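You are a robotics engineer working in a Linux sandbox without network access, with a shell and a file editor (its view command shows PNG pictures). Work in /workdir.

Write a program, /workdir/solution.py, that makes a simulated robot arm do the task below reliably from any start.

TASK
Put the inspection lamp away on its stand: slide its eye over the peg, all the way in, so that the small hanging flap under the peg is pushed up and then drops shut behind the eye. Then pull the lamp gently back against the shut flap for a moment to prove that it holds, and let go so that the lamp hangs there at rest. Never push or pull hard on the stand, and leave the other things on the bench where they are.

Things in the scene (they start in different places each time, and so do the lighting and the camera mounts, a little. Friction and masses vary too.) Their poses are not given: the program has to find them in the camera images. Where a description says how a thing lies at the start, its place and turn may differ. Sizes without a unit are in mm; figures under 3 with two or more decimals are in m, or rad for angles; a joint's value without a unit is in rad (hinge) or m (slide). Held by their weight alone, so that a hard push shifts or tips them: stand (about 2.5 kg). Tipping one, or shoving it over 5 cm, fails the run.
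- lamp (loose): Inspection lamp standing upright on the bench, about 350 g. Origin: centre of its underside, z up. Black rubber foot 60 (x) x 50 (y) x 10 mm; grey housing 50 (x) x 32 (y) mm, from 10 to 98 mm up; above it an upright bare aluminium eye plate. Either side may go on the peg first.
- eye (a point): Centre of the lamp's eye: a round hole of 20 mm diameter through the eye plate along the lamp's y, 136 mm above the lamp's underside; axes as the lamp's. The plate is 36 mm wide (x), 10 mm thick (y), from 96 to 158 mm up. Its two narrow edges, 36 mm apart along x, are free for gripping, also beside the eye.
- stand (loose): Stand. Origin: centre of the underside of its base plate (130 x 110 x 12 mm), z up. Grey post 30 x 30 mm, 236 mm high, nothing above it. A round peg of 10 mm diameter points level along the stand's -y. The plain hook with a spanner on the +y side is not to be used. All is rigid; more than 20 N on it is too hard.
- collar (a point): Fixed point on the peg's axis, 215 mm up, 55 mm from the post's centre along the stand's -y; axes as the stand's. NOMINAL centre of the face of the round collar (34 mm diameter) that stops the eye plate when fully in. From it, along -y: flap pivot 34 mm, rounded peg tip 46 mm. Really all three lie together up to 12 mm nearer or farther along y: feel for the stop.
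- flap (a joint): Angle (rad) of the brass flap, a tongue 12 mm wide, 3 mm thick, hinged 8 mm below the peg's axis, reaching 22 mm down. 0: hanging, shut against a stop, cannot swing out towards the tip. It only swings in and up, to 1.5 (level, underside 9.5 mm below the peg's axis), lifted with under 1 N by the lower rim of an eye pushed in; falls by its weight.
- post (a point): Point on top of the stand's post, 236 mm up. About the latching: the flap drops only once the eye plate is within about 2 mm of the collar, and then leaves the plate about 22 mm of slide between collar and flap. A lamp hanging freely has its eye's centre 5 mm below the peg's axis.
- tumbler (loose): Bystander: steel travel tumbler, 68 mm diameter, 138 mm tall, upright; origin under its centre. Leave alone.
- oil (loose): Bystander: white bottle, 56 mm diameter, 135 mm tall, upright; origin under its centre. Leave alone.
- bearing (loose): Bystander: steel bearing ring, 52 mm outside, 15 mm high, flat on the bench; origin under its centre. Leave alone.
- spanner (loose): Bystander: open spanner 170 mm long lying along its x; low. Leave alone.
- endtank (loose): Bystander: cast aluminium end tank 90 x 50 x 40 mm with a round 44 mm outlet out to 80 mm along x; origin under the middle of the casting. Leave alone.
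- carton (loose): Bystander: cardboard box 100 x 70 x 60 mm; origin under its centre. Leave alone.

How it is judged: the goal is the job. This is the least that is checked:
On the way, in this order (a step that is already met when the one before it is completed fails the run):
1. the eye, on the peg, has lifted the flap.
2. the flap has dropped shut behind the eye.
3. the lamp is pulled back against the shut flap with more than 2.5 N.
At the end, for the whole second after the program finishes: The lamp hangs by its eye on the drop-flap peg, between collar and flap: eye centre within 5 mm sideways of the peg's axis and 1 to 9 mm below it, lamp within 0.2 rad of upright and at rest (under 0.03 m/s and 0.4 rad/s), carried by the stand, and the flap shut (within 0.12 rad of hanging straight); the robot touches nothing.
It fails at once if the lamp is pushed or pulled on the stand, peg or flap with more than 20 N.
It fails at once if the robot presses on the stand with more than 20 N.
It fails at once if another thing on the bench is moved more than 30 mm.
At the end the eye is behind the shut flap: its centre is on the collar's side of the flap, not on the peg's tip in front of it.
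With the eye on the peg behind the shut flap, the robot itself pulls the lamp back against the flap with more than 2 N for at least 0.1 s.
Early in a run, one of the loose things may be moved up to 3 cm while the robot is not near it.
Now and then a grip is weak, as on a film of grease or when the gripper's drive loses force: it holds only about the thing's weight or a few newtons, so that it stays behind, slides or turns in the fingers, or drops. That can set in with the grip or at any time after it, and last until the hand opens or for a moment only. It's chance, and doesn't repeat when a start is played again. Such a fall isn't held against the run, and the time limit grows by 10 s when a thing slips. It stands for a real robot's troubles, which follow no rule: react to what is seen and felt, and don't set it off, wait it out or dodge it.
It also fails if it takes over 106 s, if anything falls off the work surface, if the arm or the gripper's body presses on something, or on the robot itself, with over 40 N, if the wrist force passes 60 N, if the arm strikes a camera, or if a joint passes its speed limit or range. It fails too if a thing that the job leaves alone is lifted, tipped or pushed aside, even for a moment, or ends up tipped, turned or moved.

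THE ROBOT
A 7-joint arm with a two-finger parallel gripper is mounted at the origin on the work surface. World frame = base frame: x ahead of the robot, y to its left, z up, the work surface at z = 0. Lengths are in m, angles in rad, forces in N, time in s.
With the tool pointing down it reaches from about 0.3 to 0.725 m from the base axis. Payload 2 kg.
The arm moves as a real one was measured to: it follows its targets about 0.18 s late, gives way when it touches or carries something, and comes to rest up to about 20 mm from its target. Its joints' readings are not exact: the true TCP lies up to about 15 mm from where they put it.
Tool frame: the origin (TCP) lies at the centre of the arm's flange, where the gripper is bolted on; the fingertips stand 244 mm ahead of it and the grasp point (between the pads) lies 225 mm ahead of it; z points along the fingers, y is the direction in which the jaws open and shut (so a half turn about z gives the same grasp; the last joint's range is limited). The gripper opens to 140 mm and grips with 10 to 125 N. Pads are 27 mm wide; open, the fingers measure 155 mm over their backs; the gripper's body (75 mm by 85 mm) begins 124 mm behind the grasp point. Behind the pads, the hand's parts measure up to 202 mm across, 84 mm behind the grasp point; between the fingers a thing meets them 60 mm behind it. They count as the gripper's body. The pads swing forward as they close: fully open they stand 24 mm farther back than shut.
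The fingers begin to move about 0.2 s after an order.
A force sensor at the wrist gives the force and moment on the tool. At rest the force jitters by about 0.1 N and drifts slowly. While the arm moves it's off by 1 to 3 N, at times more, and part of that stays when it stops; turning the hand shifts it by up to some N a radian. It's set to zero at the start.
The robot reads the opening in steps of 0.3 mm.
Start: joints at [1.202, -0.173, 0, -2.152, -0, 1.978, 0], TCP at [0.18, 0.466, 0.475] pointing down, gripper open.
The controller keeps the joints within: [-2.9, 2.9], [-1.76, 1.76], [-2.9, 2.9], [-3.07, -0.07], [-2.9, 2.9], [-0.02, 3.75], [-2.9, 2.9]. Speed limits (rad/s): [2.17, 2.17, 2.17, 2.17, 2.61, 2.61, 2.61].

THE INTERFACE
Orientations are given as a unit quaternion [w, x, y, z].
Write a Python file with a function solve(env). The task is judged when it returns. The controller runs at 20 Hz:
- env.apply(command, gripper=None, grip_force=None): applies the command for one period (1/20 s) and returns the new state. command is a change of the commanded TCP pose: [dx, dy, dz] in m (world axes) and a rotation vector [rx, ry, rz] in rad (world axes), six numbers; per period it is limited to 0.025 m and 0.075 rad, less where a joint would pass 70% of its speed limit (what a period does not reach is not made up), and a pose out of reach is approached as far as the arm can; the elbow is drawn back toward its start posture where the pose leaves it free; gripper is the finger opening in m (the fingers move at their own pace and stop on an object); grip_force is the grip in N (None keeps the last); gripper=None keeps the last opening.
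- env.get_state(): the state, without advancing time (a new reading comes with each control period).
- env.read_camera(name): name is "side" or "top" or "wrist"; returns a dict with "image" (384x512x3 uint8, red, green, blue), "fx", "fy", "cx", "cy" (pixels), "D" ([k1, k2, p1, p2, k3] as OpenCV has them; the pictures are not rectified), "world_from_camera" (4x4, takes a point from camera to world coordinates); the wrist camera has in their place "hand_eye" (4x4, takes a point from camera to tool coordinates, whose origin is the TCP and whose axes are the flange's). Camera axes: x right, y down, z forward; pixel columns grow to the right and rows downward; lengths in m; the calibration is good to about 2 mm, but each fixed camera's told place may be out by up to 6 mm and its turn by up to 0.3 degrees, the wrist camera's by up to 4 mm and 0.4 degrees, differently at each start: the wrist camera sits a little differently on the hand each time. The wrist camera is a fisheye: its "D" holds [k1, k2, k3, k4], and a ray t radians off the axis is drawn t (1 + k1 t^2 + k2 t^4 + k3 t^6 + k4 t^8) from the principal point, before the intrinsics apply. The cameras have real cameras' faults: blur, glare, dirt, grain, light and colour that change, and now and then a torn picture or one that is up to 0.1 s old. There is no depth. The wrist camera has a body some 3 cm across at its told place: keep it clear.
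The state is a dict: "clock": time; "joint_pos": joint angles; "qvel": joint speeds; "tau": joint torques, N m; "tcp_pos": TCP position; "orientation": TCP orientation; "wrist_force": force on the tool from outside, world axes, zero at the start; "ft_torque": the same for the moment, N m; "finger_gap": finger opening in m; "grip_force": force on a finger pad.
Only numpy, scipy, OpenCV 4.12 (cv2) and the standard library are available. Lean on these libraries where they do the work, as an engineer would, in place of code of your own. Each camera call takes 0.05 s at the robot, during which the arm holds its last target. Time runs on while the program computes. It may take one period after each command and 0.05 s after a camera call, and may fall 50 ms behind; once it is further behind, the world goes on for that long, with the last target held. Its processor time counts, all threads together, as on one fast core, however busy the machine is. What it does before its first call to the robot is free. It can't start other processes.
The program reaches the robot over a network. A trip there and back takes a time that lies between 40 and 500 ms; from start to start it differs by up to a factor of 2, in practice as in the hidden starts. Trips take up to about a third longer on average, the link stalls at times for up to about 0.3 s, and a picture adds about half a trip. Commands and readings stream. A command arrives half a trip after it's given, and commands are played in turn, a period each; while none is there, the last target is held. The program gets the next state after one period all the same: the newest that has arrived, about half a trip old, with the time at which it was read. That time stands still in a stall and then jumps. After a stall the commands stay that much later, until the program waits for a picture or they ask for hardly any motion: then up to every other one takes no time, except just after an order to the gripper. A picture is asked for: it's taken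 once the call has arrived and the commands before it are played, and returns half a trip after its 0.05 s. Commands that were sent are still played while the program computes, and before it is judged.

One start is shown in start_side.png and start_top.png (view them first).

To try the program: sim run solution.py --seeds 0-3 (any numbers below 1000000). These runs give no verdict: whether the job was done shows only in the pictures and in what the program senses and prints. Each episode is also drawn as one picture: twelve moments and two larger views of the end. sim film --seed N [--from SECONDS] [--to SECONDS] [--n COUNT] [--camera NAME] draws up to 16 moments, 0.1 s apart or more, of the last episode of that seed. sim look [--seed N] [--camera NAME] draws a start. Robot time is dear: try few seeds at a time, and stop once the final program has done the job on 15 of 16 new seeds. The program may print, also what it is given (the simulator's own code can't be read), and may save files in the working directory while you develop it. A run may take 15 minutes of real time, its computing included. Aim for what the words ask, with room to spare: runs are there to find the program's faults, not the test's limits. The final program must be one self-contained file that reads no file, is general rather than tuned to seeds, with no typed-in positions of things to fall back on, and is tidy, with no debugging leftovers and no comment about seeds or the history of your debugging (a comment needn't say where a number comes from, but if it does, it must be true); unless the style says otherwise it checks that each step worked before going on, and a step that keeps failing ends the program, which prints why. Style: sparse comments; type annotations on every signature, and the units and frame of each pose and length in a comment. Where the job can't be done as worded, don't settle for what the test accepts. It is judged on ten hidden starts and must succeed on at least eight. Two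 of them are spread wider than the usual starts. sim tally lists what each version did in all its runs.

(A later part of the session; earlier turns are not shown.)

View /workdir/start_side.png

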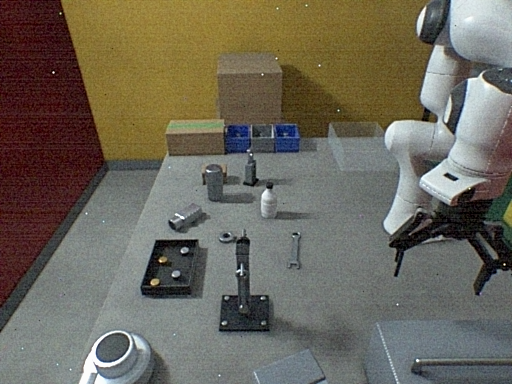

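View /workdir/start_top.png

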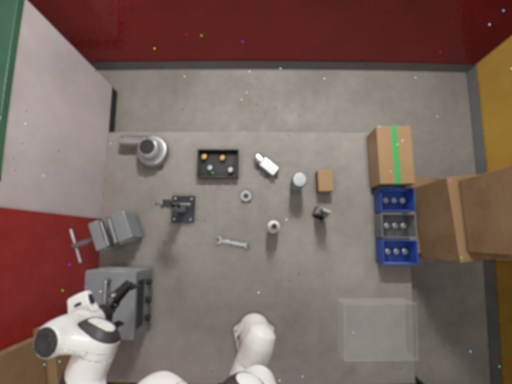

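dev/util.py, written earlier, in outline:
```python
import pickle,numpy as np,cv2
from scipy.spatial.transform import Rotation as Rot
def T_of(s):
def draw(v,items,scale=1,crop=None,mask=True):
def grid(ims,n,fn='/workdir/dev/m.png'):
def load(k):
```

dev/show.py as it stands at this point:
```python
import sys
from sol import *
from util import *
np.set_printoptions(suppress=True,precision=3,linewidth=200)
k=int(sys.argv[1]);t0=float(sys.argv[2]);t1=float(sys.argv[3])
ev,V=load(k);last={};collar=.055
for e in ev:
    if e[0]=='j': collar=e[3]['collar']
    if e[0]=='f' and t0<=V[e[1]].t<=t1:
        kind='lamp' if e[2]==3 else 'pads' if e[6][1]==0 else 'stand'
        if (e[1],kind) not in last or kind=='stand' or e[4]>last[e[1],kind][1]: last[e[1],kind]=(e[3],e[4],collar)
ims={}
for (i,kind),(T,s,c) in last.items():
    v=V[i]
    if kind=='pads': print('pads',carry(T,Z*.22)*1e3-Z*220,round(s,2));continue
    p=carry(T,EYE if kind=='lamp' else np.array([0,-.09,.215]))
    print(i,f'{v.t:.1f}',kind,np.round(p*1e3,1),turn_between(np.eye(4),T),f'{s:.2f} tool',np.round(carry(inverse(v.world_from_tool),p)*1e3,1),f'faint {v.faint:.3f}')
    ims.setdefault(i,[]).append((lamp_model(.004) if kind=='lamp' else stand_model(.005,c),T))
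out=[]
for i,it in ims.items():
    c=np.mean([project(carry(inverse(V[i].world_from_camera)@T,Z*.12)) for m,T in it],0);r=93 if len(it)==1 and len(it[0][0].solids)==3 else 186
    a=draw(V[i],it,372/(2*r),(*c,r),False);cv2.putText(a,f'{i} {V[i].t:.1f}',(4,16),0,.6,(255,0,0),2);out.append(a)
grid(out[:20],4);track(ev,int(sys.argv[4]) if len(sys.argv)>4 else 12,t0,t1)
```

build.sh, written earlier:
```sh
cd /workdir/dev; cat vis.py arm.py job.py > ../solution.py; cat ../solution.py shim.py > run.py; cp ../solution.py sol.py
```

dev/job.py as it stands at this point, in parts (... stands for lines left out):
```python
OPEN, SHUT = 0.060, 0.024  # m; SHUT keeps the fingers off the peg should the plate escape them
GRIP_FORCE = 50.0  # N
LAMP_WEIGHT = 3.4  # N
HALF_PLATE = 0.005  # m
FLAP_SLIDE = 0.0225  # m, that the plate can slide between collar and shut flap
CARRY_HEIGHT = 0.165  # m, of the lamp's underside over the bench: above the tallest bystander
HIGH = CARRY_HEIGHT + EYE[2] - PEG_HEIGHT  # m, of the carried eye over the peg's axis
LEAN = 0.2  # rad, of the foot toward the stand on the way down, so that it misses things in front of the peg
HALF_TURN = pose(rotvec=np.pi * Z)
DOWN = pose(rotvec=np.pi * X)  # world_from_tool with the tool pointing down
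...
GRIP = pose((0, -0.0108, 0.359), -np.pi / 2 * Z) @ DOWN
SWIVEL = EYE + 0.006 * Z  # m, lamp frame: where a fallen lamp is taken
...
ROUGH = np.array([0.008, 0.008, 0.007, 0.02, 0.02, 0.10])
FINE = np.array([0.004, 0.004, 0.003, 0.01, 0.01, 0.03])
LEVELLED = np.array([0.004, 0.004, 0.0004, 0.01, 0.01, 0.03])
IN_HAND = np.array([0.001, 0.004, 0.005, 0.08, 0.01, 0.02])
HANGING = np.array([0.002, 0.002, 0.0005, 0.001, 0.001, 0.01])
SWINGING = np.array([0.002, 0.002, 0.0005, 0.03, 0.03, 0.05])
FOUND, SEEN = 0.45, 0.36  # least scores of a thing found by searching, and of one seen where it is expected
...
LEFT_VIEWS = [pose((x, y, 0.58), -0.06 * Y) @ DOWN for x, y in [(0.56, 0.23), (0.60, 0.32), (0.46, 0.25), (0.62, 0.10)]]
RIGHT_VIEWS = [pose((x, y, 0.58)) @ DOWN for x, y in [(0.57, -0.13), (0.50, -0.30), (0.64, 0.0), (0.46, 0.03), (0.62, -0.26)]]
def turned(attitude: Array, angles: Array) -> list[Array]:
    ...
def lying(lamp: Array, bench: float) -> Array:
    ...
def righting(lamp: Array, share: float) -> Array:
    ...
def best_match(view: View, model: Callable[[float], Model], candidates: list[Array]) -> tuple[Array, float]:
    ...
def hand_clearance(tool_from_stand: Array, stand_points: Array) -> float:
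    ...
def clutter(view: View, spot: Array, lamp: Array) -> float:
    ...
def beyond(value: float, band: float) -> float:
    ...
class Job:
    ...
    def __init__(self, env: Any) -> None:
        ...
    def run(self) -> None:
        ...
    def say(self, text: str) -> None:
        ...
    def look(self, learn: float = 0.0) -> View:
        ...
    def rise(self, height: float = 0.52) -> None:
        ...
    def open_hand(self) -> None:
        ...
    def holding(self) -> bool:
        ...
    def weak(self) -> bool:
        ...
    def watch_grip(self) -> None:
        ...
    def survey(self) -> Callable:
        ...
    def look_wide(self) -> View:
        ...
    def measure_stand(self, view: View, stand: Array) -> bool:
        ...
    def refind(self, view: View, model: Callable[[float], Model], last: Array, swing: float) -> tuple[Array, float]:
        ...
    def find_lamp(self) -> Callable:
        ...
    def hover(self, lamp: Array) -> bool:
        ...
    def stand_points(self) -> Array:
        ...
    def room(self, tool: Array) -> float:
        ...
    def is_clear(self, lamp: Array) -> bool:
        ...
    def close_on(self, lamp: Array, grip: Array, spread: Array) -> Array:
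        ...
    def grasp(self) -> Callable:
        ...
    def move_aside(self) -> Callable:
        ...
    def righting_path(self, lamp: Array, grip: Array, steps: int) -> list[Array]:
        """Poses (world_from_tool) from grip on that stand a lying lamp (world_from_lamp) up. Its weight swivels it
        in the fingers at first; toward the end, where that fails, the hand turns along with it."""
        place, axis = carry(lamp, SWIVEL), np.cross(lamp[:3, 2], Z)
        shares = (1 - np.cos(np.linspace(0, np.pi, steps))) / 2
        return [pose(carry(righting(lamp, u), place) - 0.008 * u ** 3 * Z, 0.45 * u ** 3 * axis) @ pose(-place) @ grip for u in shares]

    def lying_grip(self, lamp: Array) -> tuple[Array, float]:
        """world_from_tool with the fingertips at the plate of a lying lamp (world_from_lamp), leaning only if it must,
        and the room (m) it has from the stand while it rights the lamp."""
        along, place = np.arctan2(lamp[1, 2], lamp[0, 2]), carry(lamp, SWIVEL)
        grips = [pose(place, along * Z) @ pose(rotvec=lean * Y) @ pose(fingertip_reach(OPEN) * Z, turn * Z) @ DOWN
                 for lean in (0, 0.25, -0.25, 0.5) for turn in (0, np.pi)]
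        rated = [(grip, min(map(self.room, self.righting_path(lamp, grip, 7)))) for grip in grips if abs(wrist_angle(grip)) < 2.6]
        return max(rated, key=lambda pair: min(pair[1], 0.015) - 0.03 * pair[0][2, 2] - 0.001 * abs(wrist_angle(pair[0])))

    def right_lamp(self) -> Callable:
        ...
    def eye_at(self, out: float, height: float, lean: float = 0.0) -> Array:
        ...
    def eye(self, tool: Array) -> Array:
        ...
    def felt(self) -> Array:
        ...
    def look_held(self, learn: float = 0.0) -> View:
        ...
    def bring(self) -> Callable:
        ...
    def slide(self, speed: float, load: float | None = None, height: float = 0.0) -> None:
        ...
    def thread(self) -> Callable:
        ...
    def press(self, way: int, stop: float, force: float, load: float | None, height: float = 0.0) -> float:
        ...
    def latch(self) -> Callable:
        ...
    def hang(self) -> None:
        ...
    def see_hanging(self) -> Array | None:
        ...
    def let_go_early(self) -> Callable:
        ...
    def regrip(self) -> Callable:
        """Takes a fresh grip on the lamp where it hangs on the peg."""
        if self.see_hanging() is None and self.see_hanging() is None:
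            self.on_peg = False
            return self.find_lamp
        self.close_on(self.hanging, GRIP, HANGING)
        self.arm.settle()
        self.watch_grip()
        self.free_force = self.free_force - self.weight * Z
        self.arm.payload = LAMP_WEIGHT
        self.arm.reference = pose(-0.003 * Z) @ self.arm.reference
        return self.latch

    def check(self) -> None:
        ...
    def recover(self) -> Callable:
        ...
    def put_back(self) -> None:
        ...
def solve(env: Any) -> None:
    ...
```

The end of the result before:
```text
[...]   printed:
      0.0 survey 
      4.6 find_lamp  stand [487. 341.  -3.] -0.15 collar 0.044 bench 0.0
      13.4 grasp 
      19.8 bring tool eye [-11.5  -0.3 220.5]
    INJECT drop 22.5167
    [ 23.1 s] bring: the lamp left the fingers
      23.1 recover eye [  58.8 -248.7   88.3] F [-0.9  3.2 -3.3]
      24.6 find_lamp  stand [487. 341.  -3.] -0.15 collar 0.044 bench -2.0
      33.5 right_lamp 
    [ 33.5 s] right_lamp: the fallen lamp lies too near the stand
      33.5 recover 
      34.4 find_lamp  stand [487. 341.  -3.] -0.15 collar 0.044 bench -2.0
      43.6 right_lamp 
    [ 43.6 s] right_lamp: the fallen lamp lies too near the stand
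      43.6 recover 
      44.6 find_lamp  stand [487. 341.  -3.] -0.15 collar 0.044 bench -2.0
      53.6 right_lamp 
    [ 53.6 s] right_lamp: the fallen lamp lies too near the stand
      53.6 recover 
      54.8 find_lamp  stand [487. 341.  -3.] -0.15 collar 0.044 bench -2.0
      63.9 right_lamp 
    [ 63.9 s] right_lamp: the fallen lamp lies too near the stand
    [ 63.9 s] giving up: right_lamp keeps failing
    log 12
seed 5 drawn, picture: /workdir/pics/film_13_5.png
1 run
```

```bash
cd /workdir/dev; python3 - <<'E'
from sol import *
from util import *
np.set_printoptions(suppress=True,precision=3)
ev,V=load(12)
j=Job.__new__(Job);d=[e for e in ev if e[0]=='j' and e[1]=='right_lamp'][0][3];j.stand=d['stand'];j.collar=d['collar']
f=max([e for e in ev if e[0]=='f' and abs(V[e[1]].t-33.5)<.3],key=lambda e:e[4]);L=lying(f[3],-.002)
print(carry(inverse(j.stand)@L,np.array([EYE,0*EYE])),L[2,:3])
along, place = np.arctan2(L[1, 2], L[0, 2]), carry(L, SWIVEL)
for lean in (0,.25,-.25,.5,-.5):
  for turn in (0,np.pi):
    g=pose(place, along * Z) @ pose(rotvec=lean * Y) @ pose(fingertip_reach(OPEN) * Z, turn * Z) @ DOWN
    print(lean,round(wrist_angle(g),2),np.array([j.room(p) for p in j.righting_path(L,g,9)]))
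E
```

```text
[[-0.083 -0.107  0.023]
 [-0.01  -0.221  0.029]] [-0.998  0.    -0.057]
0 -1.41 [ 0.001 -0.001 -0.002 -0.006  0.009  0.055  0.093  0.114  0.123]
0 1.73 [ 0.001 -0.001 -0.002 -0.006  0.009  0.055  0.093  0.114  0.123]
0.25 -1.28 [ 0.016  0.015  0.011 -0.001 -0.006  0.036  0.065  0.099  0.111]
0.25 1.86 [ 0.016  0.015  0.011 -0.001 -0.006  0.036  0.065  0.099  0.111]
-0.25 -1.54 [-0.002 -0.003 -0.001  0.004  0.03   0.065  0.097  0.116  0.122]
-0.25 1.6 [-0.002 -0.003 -0.001  0.004  0.03   0.065  0.097  0.116  0.122]
0.5 -1.18 [ 0.027  0.027  0.023  0.007 -0.006  0.013  0.044  0.08   0.093]
0.5 1.97 [ 0.027  0.027  0.023  0.007 -0.006  0.013  0.044  0.08   0.093]
-0.5 -1.66 [0.028 0.028 0.024 0.026 0.041 0.066 0.096 0.108 0.111]
-0.5 1.48 [0.028 0.028 0.024 0.026 0.041 0.066 0.096 0.108 0.111]
```

```bash
cd /workdir/dev; python3 - <<'E'
s=open('job.py').read()
def rep(a,b):
    global s
    assert s.count(a)==1,a
    s=s.replace(a,b)
rep("for lean in (0, 0.25, -0.25, 0.5) for","for lean in (0, 0.25, -0.25, 0.5, -0.5) for")
rep('''        place, axis = carry(lamp, SWIVEL), np.cross(lamp[:3, 2], Z)
''','''        place = carry(lamp, SWIVEL)
        turn = min(0.45, 0.7 - grip[:3, 2] @ lamp[:3, 2]) * np.cross(lamp[:3, 2], Z)
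''')
rep("0.45 * u ** 3 * axis)","u ** 3 * turn)")
rep('''        self.arm.reference = pose(-0.003 * Z) @ self.arm.reference
''','')
open('job.py','w').write(s)
E
sh build.sh; cat run.py fault_drop.py > run_drop.py
cd ..; (sim run dev/run.py --seeds 100-102 > dev/o1.txt 2>&1 &  sim run dev/run.py --seeds 103-105 > dev/o2.txt 2>&1 & sim run dev/run_drop.py --seeds 5 > dev/o3.txt 2>&1; wait); cat dev/o[123].txt | grep -v ' press eye'
```

```text
seed 100: ran (56.14 s, 5.07 s of it while the program computed)
  peaks (forces smoothed over 0.04 s; joint_speed as a share of its limit): {'wrist_N': 5.4, 'joint_speed': 0.49}
  printed:
      0.0 survey 
      4.6 find_lamp  stand [589. 270.  -2.] -0.34 collar 0.066 bench 0.0
      11.2 grasp 
      18.7 bring tool eye [-13.2  -0.4 223.7]
      25.1 thread eye [ -1.3 -80.6  38.3] F [ 0.7  0.5 -2.6] stand [587. 271.  -6.] -0.33 collar 0.067 bench -2.5
      33.2 latch eye [ -0.2 -40.9  -3.3] F [-0.1 -0.3  1.7]
    [ 43.8 s] the flap holds 3.6 N, 23.1 mm from the collar
      43.8 hang eye [  0.6 -27.6  -1.4] F [ 0.3  3.6 -0.7]
      49.5 check 
    [ 54.4 s] the lamp hangs latched on the peg
    log 18
seed 101: ran (54.69 s, 4.24 s of it while the program computed)
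  peaks (forces smoothed over 0.04 s; joint_speed as a share of its limit): {'wrist_N': 5.75, 'joint_speed': 0.42}
  printed:
      0.0 survey 
      4.8 find_lamp  stand [617. 241.  -1.] 0.07 collar 0.050 bench 0.0
      13.0 grasp 
      20.9 bring tool eye [ -9.6   0.2 223.5]
      26.7 thread eye [  0.7 -83.3  45.8] F [-0.7  0.6 -3.7] stand [612. 240.  -5.] 0.06 collar 0.049 bench -4.4
      33.0 latch eye [  0.3 -43.1  -5.6] F [-0.9 -0.1  1.8]
    [ 44.1 s] the flap holds 3.7 N, 23.1 mm from the collar
      44.1 hang eye [  1.1 -29.   -4.3] F [ 0.7  3.7 -0.9]
      49.3 check 
    [ 53.0 s] the lamp hangs latched on the peg
    log 16
seed 102: ran (56.3 s, 3.95 s of it while the program computed)
  peaks (forces smoothed over 0.04 s; joint_speed as a share of its limit): {'wrist_N': 5.21, 'joint_speed': 0.39}
  printed:
      0.0 survey 
      4.8 find_lamp  stand [537. 336.  -0.] -0.15 collar 0.058 bench 0.0
      11.7 grasp 
      19.8 bring tool eye [-12.6   0.  225.2]
      26.9 thread eye [ -2.  -82.9  48.5] F [ 0.6 -0.4 -2.5] stand [534. 338.  -3.] -0.15 collar 0.057 bench -1.0
      35.6 latch eye [ -0.4 -40.4  -3.2] F [-0.2 -0.   1.8]
    [ 45.6 s] the flap holds 3.7 N, 23.2 mm from the collar
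      45.6 hang eye [  0.5 -28.2  -1.5] F [ 0.2  3.7 -0.6]
      50.8 check 
    [ 54.5 s] the lamp hangs latched on the peg
    log 19
seed 100 drawn, picture: /workdir/pics/film_21_100.png
seed 101 drawn, picture: /workdir/pics/film_21_101.png
seed 102 drawn, picture: /workdir/pics/film_21_102.png
3 run
seed 103: ran (53.79 s, 4.46 s of it while the program computed)
  peaks (forces smoothed over 0.04 s; joint_speed as a share of its limit): {'wrist_N': 6.16, 'joint_speed': 0.41}
  printed:
      0.0 survey 
      5.2 find_lamp  stand [596. 249.  -3.] 0.24 collar 0.064 bench 0.0
      12.9 grasp 
      20.1 bring tool eye [-12.6   0.1 221.5]
      27.0 thread eye [  3.9 -88.3  58. ] F [ 0.6  0.5 -3.7] stand [594. 246.  -5.] 0.24 collar 0.063 bench -2.1
      33.2 latch eye [ -0.4 -42.5  -3.8] F [-0.9  0.2  2.6]
    [ 43.5 s] the flap holds 3.9 N, 22.9 mm from the collar
      43.5 hang eye [ -0.3 -27.6  -2.6] F [ 0.5  3.9 -0.9]
      47.8 check 
    [ 52.1 s] the lamp hangs latched on the peg
    log 14
seed 104: ran (54.93 s, 4.12 s of it while the program computed)
  peaks (forces smoothed over 0.04 s; joint_speed as a share of its limit): {'wrist_N': 5.76, 'joint_speed': 0.36}
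  printed:
      0.0 survey 
      4.6 find_lamp  stand [570. 192.  13.] -0.26 collar 0.049 bench 0.0
      12.9 grasp 
      19.1 bring tool eye [-10.1   0.5 222.2]
      25.5 thread eye [  0.1 -80.9  32.5] F [-0.   1.1 -4.1] stand [567. 193.  -4.] -0.27 collar 0.052 bench -2.9
      34.1 latch eye [ -0.2 -40.8  -5.3] F [-0.4 -0.2  1.3]
    [ 44.6 s] the flap holds 3.8 N, 22.9 mm from the collar
      44.6 hang eye [  0.  -27.8  -3.7] F [-0.1  3.8 -0.7]
      49.7 check 
    [ 53.2 s] the lamp hangs latched on the peg
    log 15
seed 105: ran (58.5 s, 6.38 s of it while the program computed)
  peaks (forces smoothed over 0.04 s; joint_speed as a share of its limit): {'wrist_N': 6.09, 'joint_speed': 0.43}
  printed:
      0.0 survey 
      5.2 find_lamp  stand [581. 267.   1.] -0.01 collar 0.052 bench 0.0
      14.0 grasp 
      21.4 bring tool eye [-12.1   0.3 220.9]
      28.4 thread eye [  1.3 -88.   59.3] F [ 0.2 -0.4 -2.9] stand [577. 269.  -5.] 0.00 collar 0.052 bench -3.4
      36.4 latch eye [ -0.7 -42.8  -6. ] F [-0.8 -0.2  1.8]
    [ 46.2 s] the flap holds 3.8 N, 23.0 mm from the collar
      46.2 hang eye [  0.9 -28.5  -4.2] F [ 0.6  3.8 -0.7]
      50.7 check 
    [ 56.7 s] the lamp hangs latched on the peg
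    log 17
seed 103 drawn, picture: /workdir/pics/film_22_103.png
seed 104 drawn, picture: /workdir/pics/film_22_104.png
seed 105 drawn, picture: /workdir/pics/film_22_105.png
3 run
seed 5: ran (108.38 s, 8.4 s of it while the program computed)
  peaks (forces smoothed over 0.04 s; joint_speed as a share of its limit): {'wrist_N': 5.62, 'joint_speed': 0.44}
  printed:
      0.0 survey 
      4.6 find_lamp  stand [487. 341.  -3.] -0.15 collar 0.044 bench 0.0
      14.8 grasp 
      21.4 bring tool eye [-11.6  -0.3 220.5]
    INJECT drop 24.1667
    [ 24.7 s] bring: the lamp left the fingers
      24.7 recover eye [  58.3 -248.1   88.5] F [-0.6  2.7 -3. ]
      26.2 find_lamp  stand [487. 341.  -3.] -0.15 collar 0.044 bench -2.1
      34.6 right_lamp 
      50.3 grasp 
    [ 57.4 s] grasp: the lamp stayed behind
      57.4 recover 
      60.4 grasp 
      67.0 bring tool eye [-11.1  -0.3 221.8]
      74.1 thread eye [ -0.3 -82.3  35. ] F [-0.4 -0.3 -3.8] stand [485. 345.  -4.] -0.16 collar 0.044 bench -3.7
    [ 75.9 s] the lamp has slipped in the fingers
      82.6 hang eye [ -0.4 -42.2  -5.3] F [-0.5 -0.5  1.4]
      87.0 regrip 
      93.0 latch eye [  0.4 -17.2  -5.7] F [-1.3 -0.7  5.9]
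    [101.3 s] the flap holds 4.0 N, 22.9 mm from the collar
      101.3 hang eye [  0.1 -27.2  -1.6] F [-0.4  4.  -0.2]
      105.6 check 
    [106.6 s] the lamp hangs latched on the peg
    log 20
seed 5 drawn, picture: /workdir/pics/film_19_5.png
1 run
```

```bash
cd /workdir/dev; cat > margins.py <<'E'
import sys
from sol import *
from util import *
np.set_printoptions(suppress=True,precision=1,linewidth=220)
for k in map(int,sys.argv[1:]):
    ev=pickle.load(open(f'logs/{k}.pkl','rb'));st='';best={};pads=None
    for e in ev:
        if e[0]=='j': st=e[1]
        if e[0]=='f':
            kind='L' if e[2]==3 else 'P' if e[6][1]==0 else 'S'
            if kind=='P': pads=carry(e[3],Z*.22)*1e3-220*Z
            best[e[1],kind,st]=max(best.get((e[1],kind,st),0),e[4])
    out='';p=''
    for (i,kind,st),s in best.items():
        out+=(f' |{st[:4]}' if st!=p else '')+f' {kind}{100*s:.0f}';p=st
    print(k,pads,out)
E
python3 margins.py 5 6 8 11 13 14 15 16 17 18 19 20; python3 show.py 20 50 100
```

View /workdir/dev/m.png

View /workdir/dev/m2.png

```text
5 [ 1.7 -0.2 -1.9]  |surv P74 S71 |find P76 L67 L73 |gras L73 L65 L69 |brin L68 S76 |thre L63 S73 |chec S61 L62 S63 L62 S63 L61
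6 [-0.7  1.6 -4.7]  |surv P60 S64 |find P58 L73 L68 |move L72 L77 L73 L64 |gras L68 L67 L65 |brin L70 S73 |thre L64 S58 |chec S58 L61 S59 L60 S59 L61
8 [ 1.   1.4 -2.3]  |surv P76 S74 |find P73 L76 L73 |gras L74 L73 L73 |find L66 L77 |righ L78 L70 |gras L71 L68 L71 L68 |brin L71 S80 |thre L65 S71 |chec S69 L59 S69 L58 S68 L60
11 [ 1.9  2.7 -1.3]  |surv P71 S68 |find P62 L76 L73 |gras L73 L68 L66 L66 |brin L69 S70 |thre L64 S66 |regr S66 L54 L50 |chec S66 S65 S65
13 [ 0.7 -0.9 -2.6]  |surv P61 S77 |find P59 L45 L67 |gras L65 L63 L63 L63 |brin L67 S63 |put_ L63 |gras L65 L66 L62 |brin L65 S65 |thre L59 S64 L60 S67 L60 S64 |chec S63 S64 S63
14 [ 1.8 -1.3 -1.2]  |surv P57 S74 |find P67 L60 L68 |gras L70 L73 L68 |brin L65 S73 |thre L62 S67 |chec S62 S63 S63
15 [ 2.8  1.3 -2.4]  |surv P70 S68 |find P62 L70 L62 |gras L61 L63 L64 |brin L69 S81 |thre L63 S71 L64 S68 L63 S69 |chec S67 S67 S67
16 [ 2.6  0.2 -3.1]  |surv P67 S75 |find P66 L78 L73 |gras L73 L72 L74 L69 |brin L72 S83 |thre L66 S69 |chec S65 S65 S66
17 [-0.2 -3.  -2. ]  |surv P69 S66 |find P70 L82 L73 |gras L75 L76 L75 |brin L71 S69 |thre L64 S66 L64 S68 |chec S65 S64 S62 S64
18 [ 3.1  1.  -1.7]  |surv P67 S64 |find P70 L81 L62 |gras L66 L67 L66 L64 |brin L68 S74 |thre L59 S67 L59 S70 L59 S69 |chec S72 S72 S71 S71
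19 [-1.1  0.8  2.3]  |surv P71 S66 |find P68 L65 L72 |gras L48 L54 L54 L54 |brin L69 S70 |thre L65 S68 L65 S64 L65 S68 |chec S62 S61 S62
20 [-1.9 -0.2  0.1]  |surv P66 S74 |find P63 L74 L74 |gras L74 L72 L68 |find L67 L72 |righ L61 L70 |gras L69 L71 |reco L71 |gras L68 L71 L69 |brin L71 S74 |thre L62 S71 L62 S75 L63 S72 |regr S71 L59 L61 |chec S74
10 50.3 lamp [480.7  41.6 130.4] [-0.012  0.016  1.975] 0.70 tool [ 18.7  66.  390.3] faint 0.030
11 52.6 lamp [479.1  43.7 132. ] [-0.012  0.017  1.979] 0.69 tool [-13.2  -2.5 279.7] faint 0.030
12 54.8 lamp [478.9  45.2 132.9] [-0.011  0.016  1.976] 0.71 tool [-11.4  -2.2 222.1] faint 0.030
14 60.4 lamp [480.3  38.9 131. ] [-0.014  0.019  1.967] 0.71 tool [ 17.6   4.  386.9] faint 0.030
15 62.7 lamp [480.5  41.7 131. ] [-0.012  0.02   1.975] 0.68 tool [-10.8  -3.1 281.8] faint 0.030
16 64.9 lamp [480.2  43.2 132.3] [-0.01   0.017  1.978] 0.71 tool [-10.9  -1.8 221.7] faint 0.030
17 67.0 lamp [483.   42.1 157. ] [-0.023  0.011  1.97 ] 0.69 tool [-11.1  -0.3 221.8] faint 0.030
18 71.9 lamp [459.6 176.7 302.3] [ 0.138 -0.018 -0.146] 0.71 tool [-11.   -0.3 220.8] faint 0.030
18 71.9 stand [470.5 258.  212.1] [-0.011  0.    -0.164] 0.72 tool [-76.8   1.7 323.5] faint 0.030
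19 75.9 lamp [466.1 243.6 209.3] [-0.089  0.007 -0.161] 0.62 tool [-10.1  -0.2 222.6] faint 0.030
19 75.9 stand [471.9 259.5 212.2] [-0.015 -0.007 -0.156] 0.71 tool [-26.7  -3.4 219.4] faint 0.030
20 77.3 lamp [470.8 243.7 211.7] [-0.034 -0.005 -0.156] 0.62 tool [-10.1  -0.2 222.7] faint 0.030
20 77.3 stand [471.2 260.4 212.1] [-0.012 -0.006 -0.155] 0.75 tool [-26.7   1.8 222.9] faint 0.030
21 78.7 lamp [469.2 247.6 210.6] [-0.021 -0.005 -0.155] 0.63 tool [-10.1  -0.2 222.6] faint 0.030
21 78.7 stand [471.6 259.9 212.1] [-0.013 -0.006 -0.155] 0.72 tool [-22.7  -0.7 221.8] faint 0.030
22 88.0 stand [471.2 258.5 212.2] [-0.013 -0.013 -0.163] 0.71 tool [ 24.5   2.1 286. ] faint 0.030
23 89.6 lamp [477.7 285.4 206.2] [-0.016 -0.012 -0.152] 0.59 tool [-10.4  -4.1 282.9] faint 0.030
24 91.9 lamp [476.2 286.8 206. ] [-0.017 -0.012 -0.151] 0.61 tool [-12.1  -0.2 221. ] faint 0.030
```

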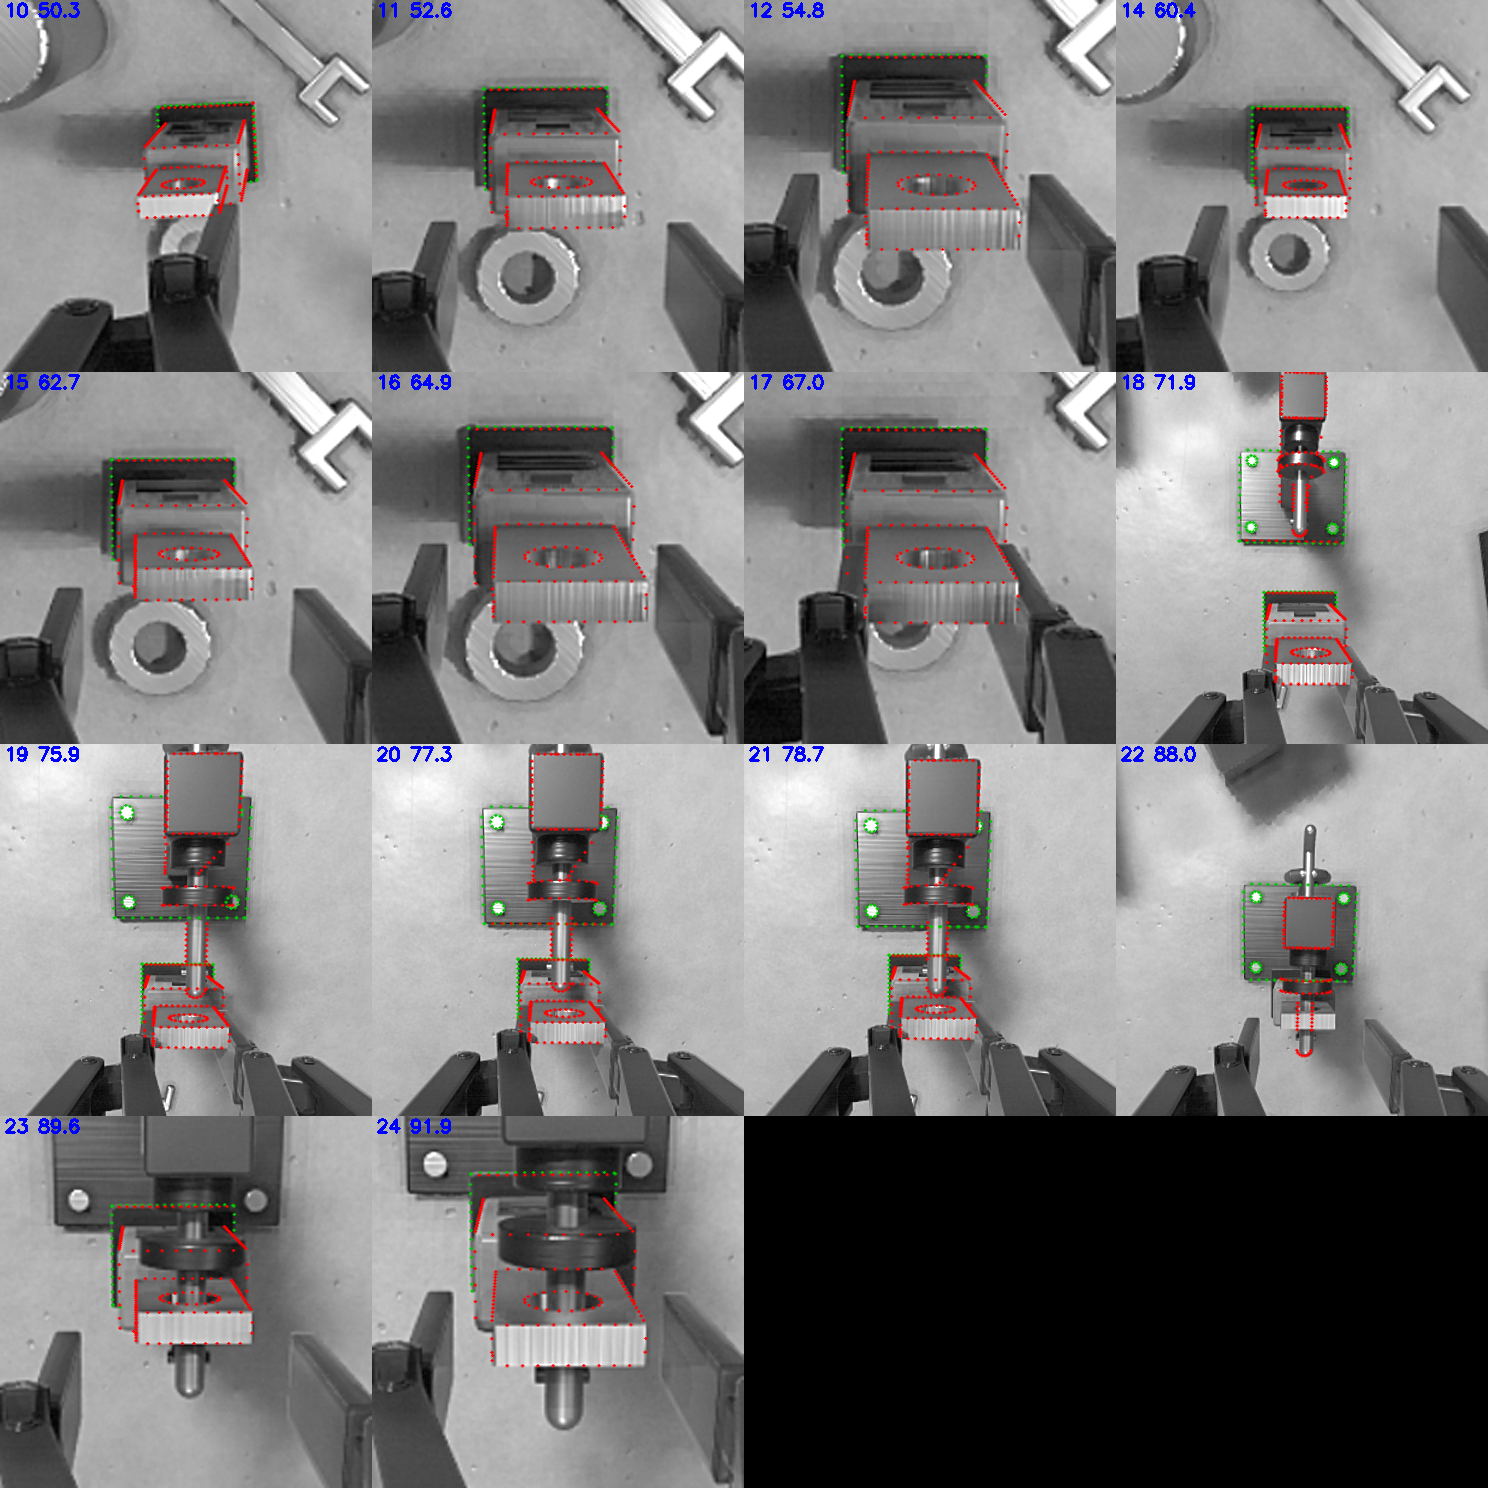

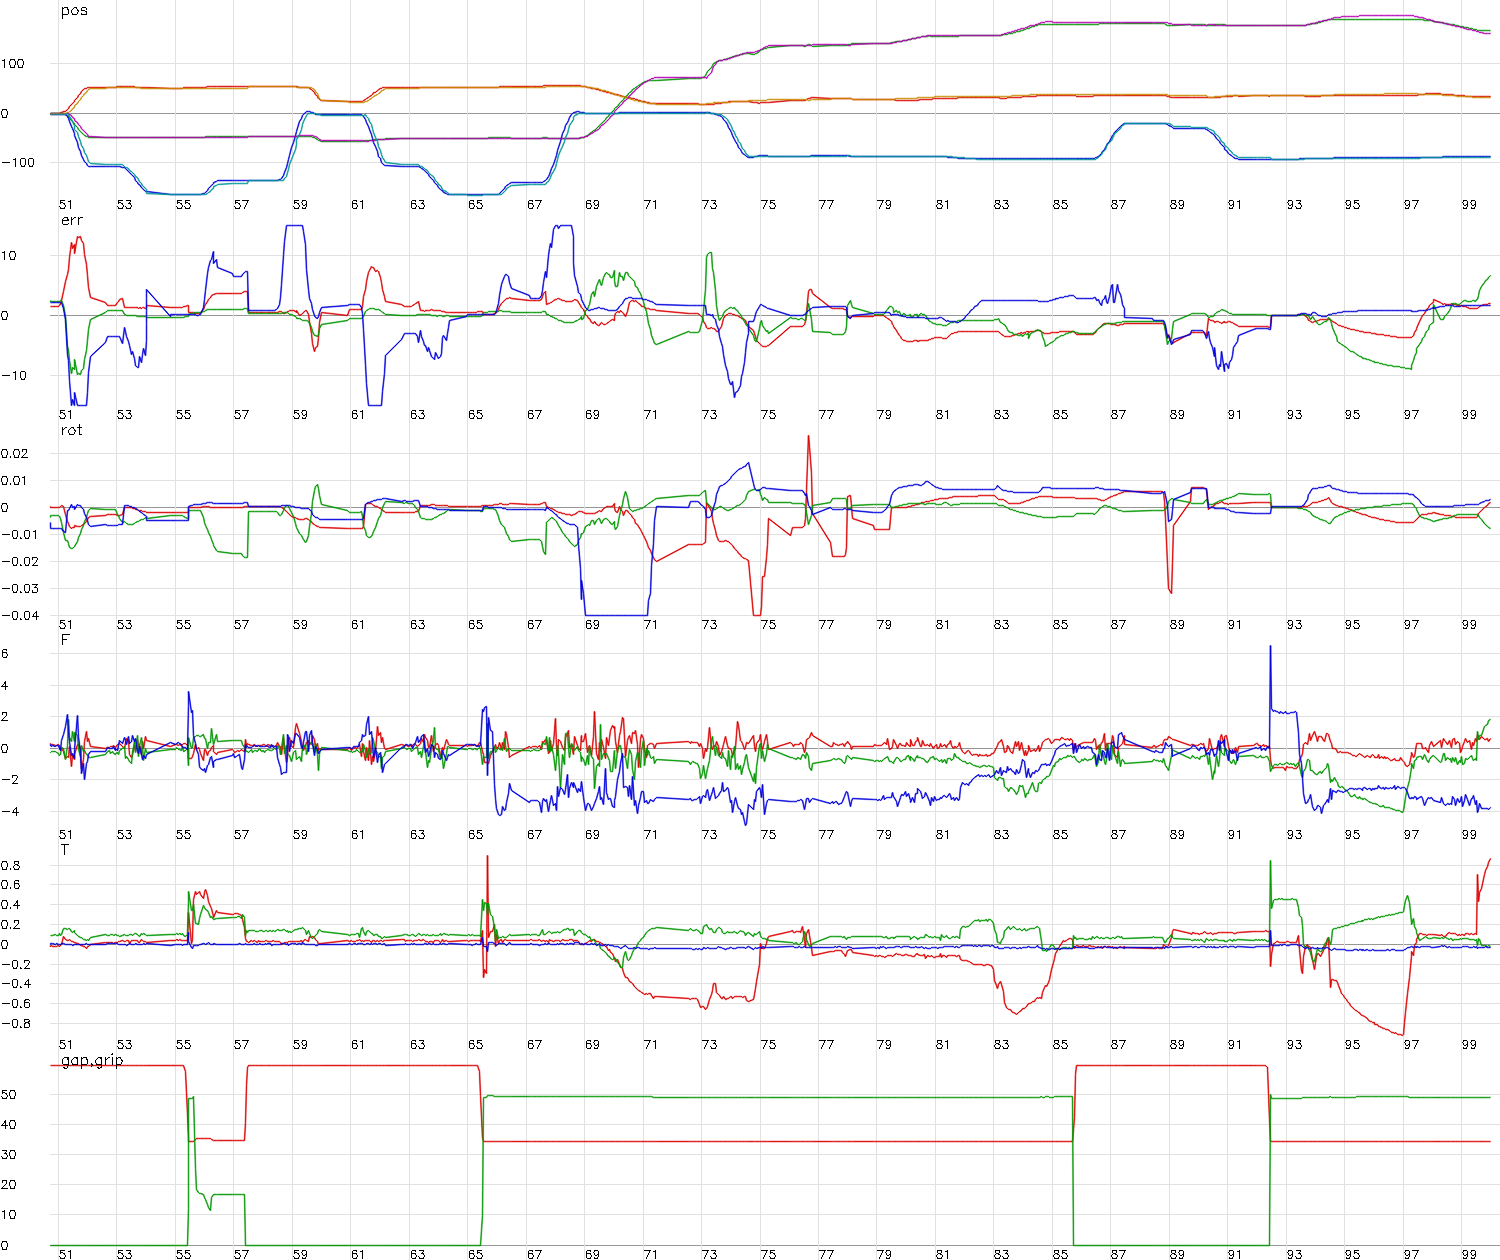

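```bash
cd /workdir; sim film --seed 5 --from 40 --to 49 --n 16 --camera side; cd dev; python3 show.py 20 34 51
```

View /workdir/dev/m2.png

```text
picture: /workdir/pics/part_1_5.png
8 34.6 lamp [385.8 250.1  11.2] [-1.597  1.034  1.44 ] 0.72 tool [ -4.9   2.6 532.1] faint 0.030
9 37.5 lamp [388.2 255.   20. ] [-1.582  0.984  1.434] 0.61 tool [ -2.   -5.7 287. ] faint 0.030
10 50.3 lamp [480.7  41.6 130.4] [-0.012  0.016  1.975] 0.70 tool [ 18.7  66.  390.3] faint 0.030
```

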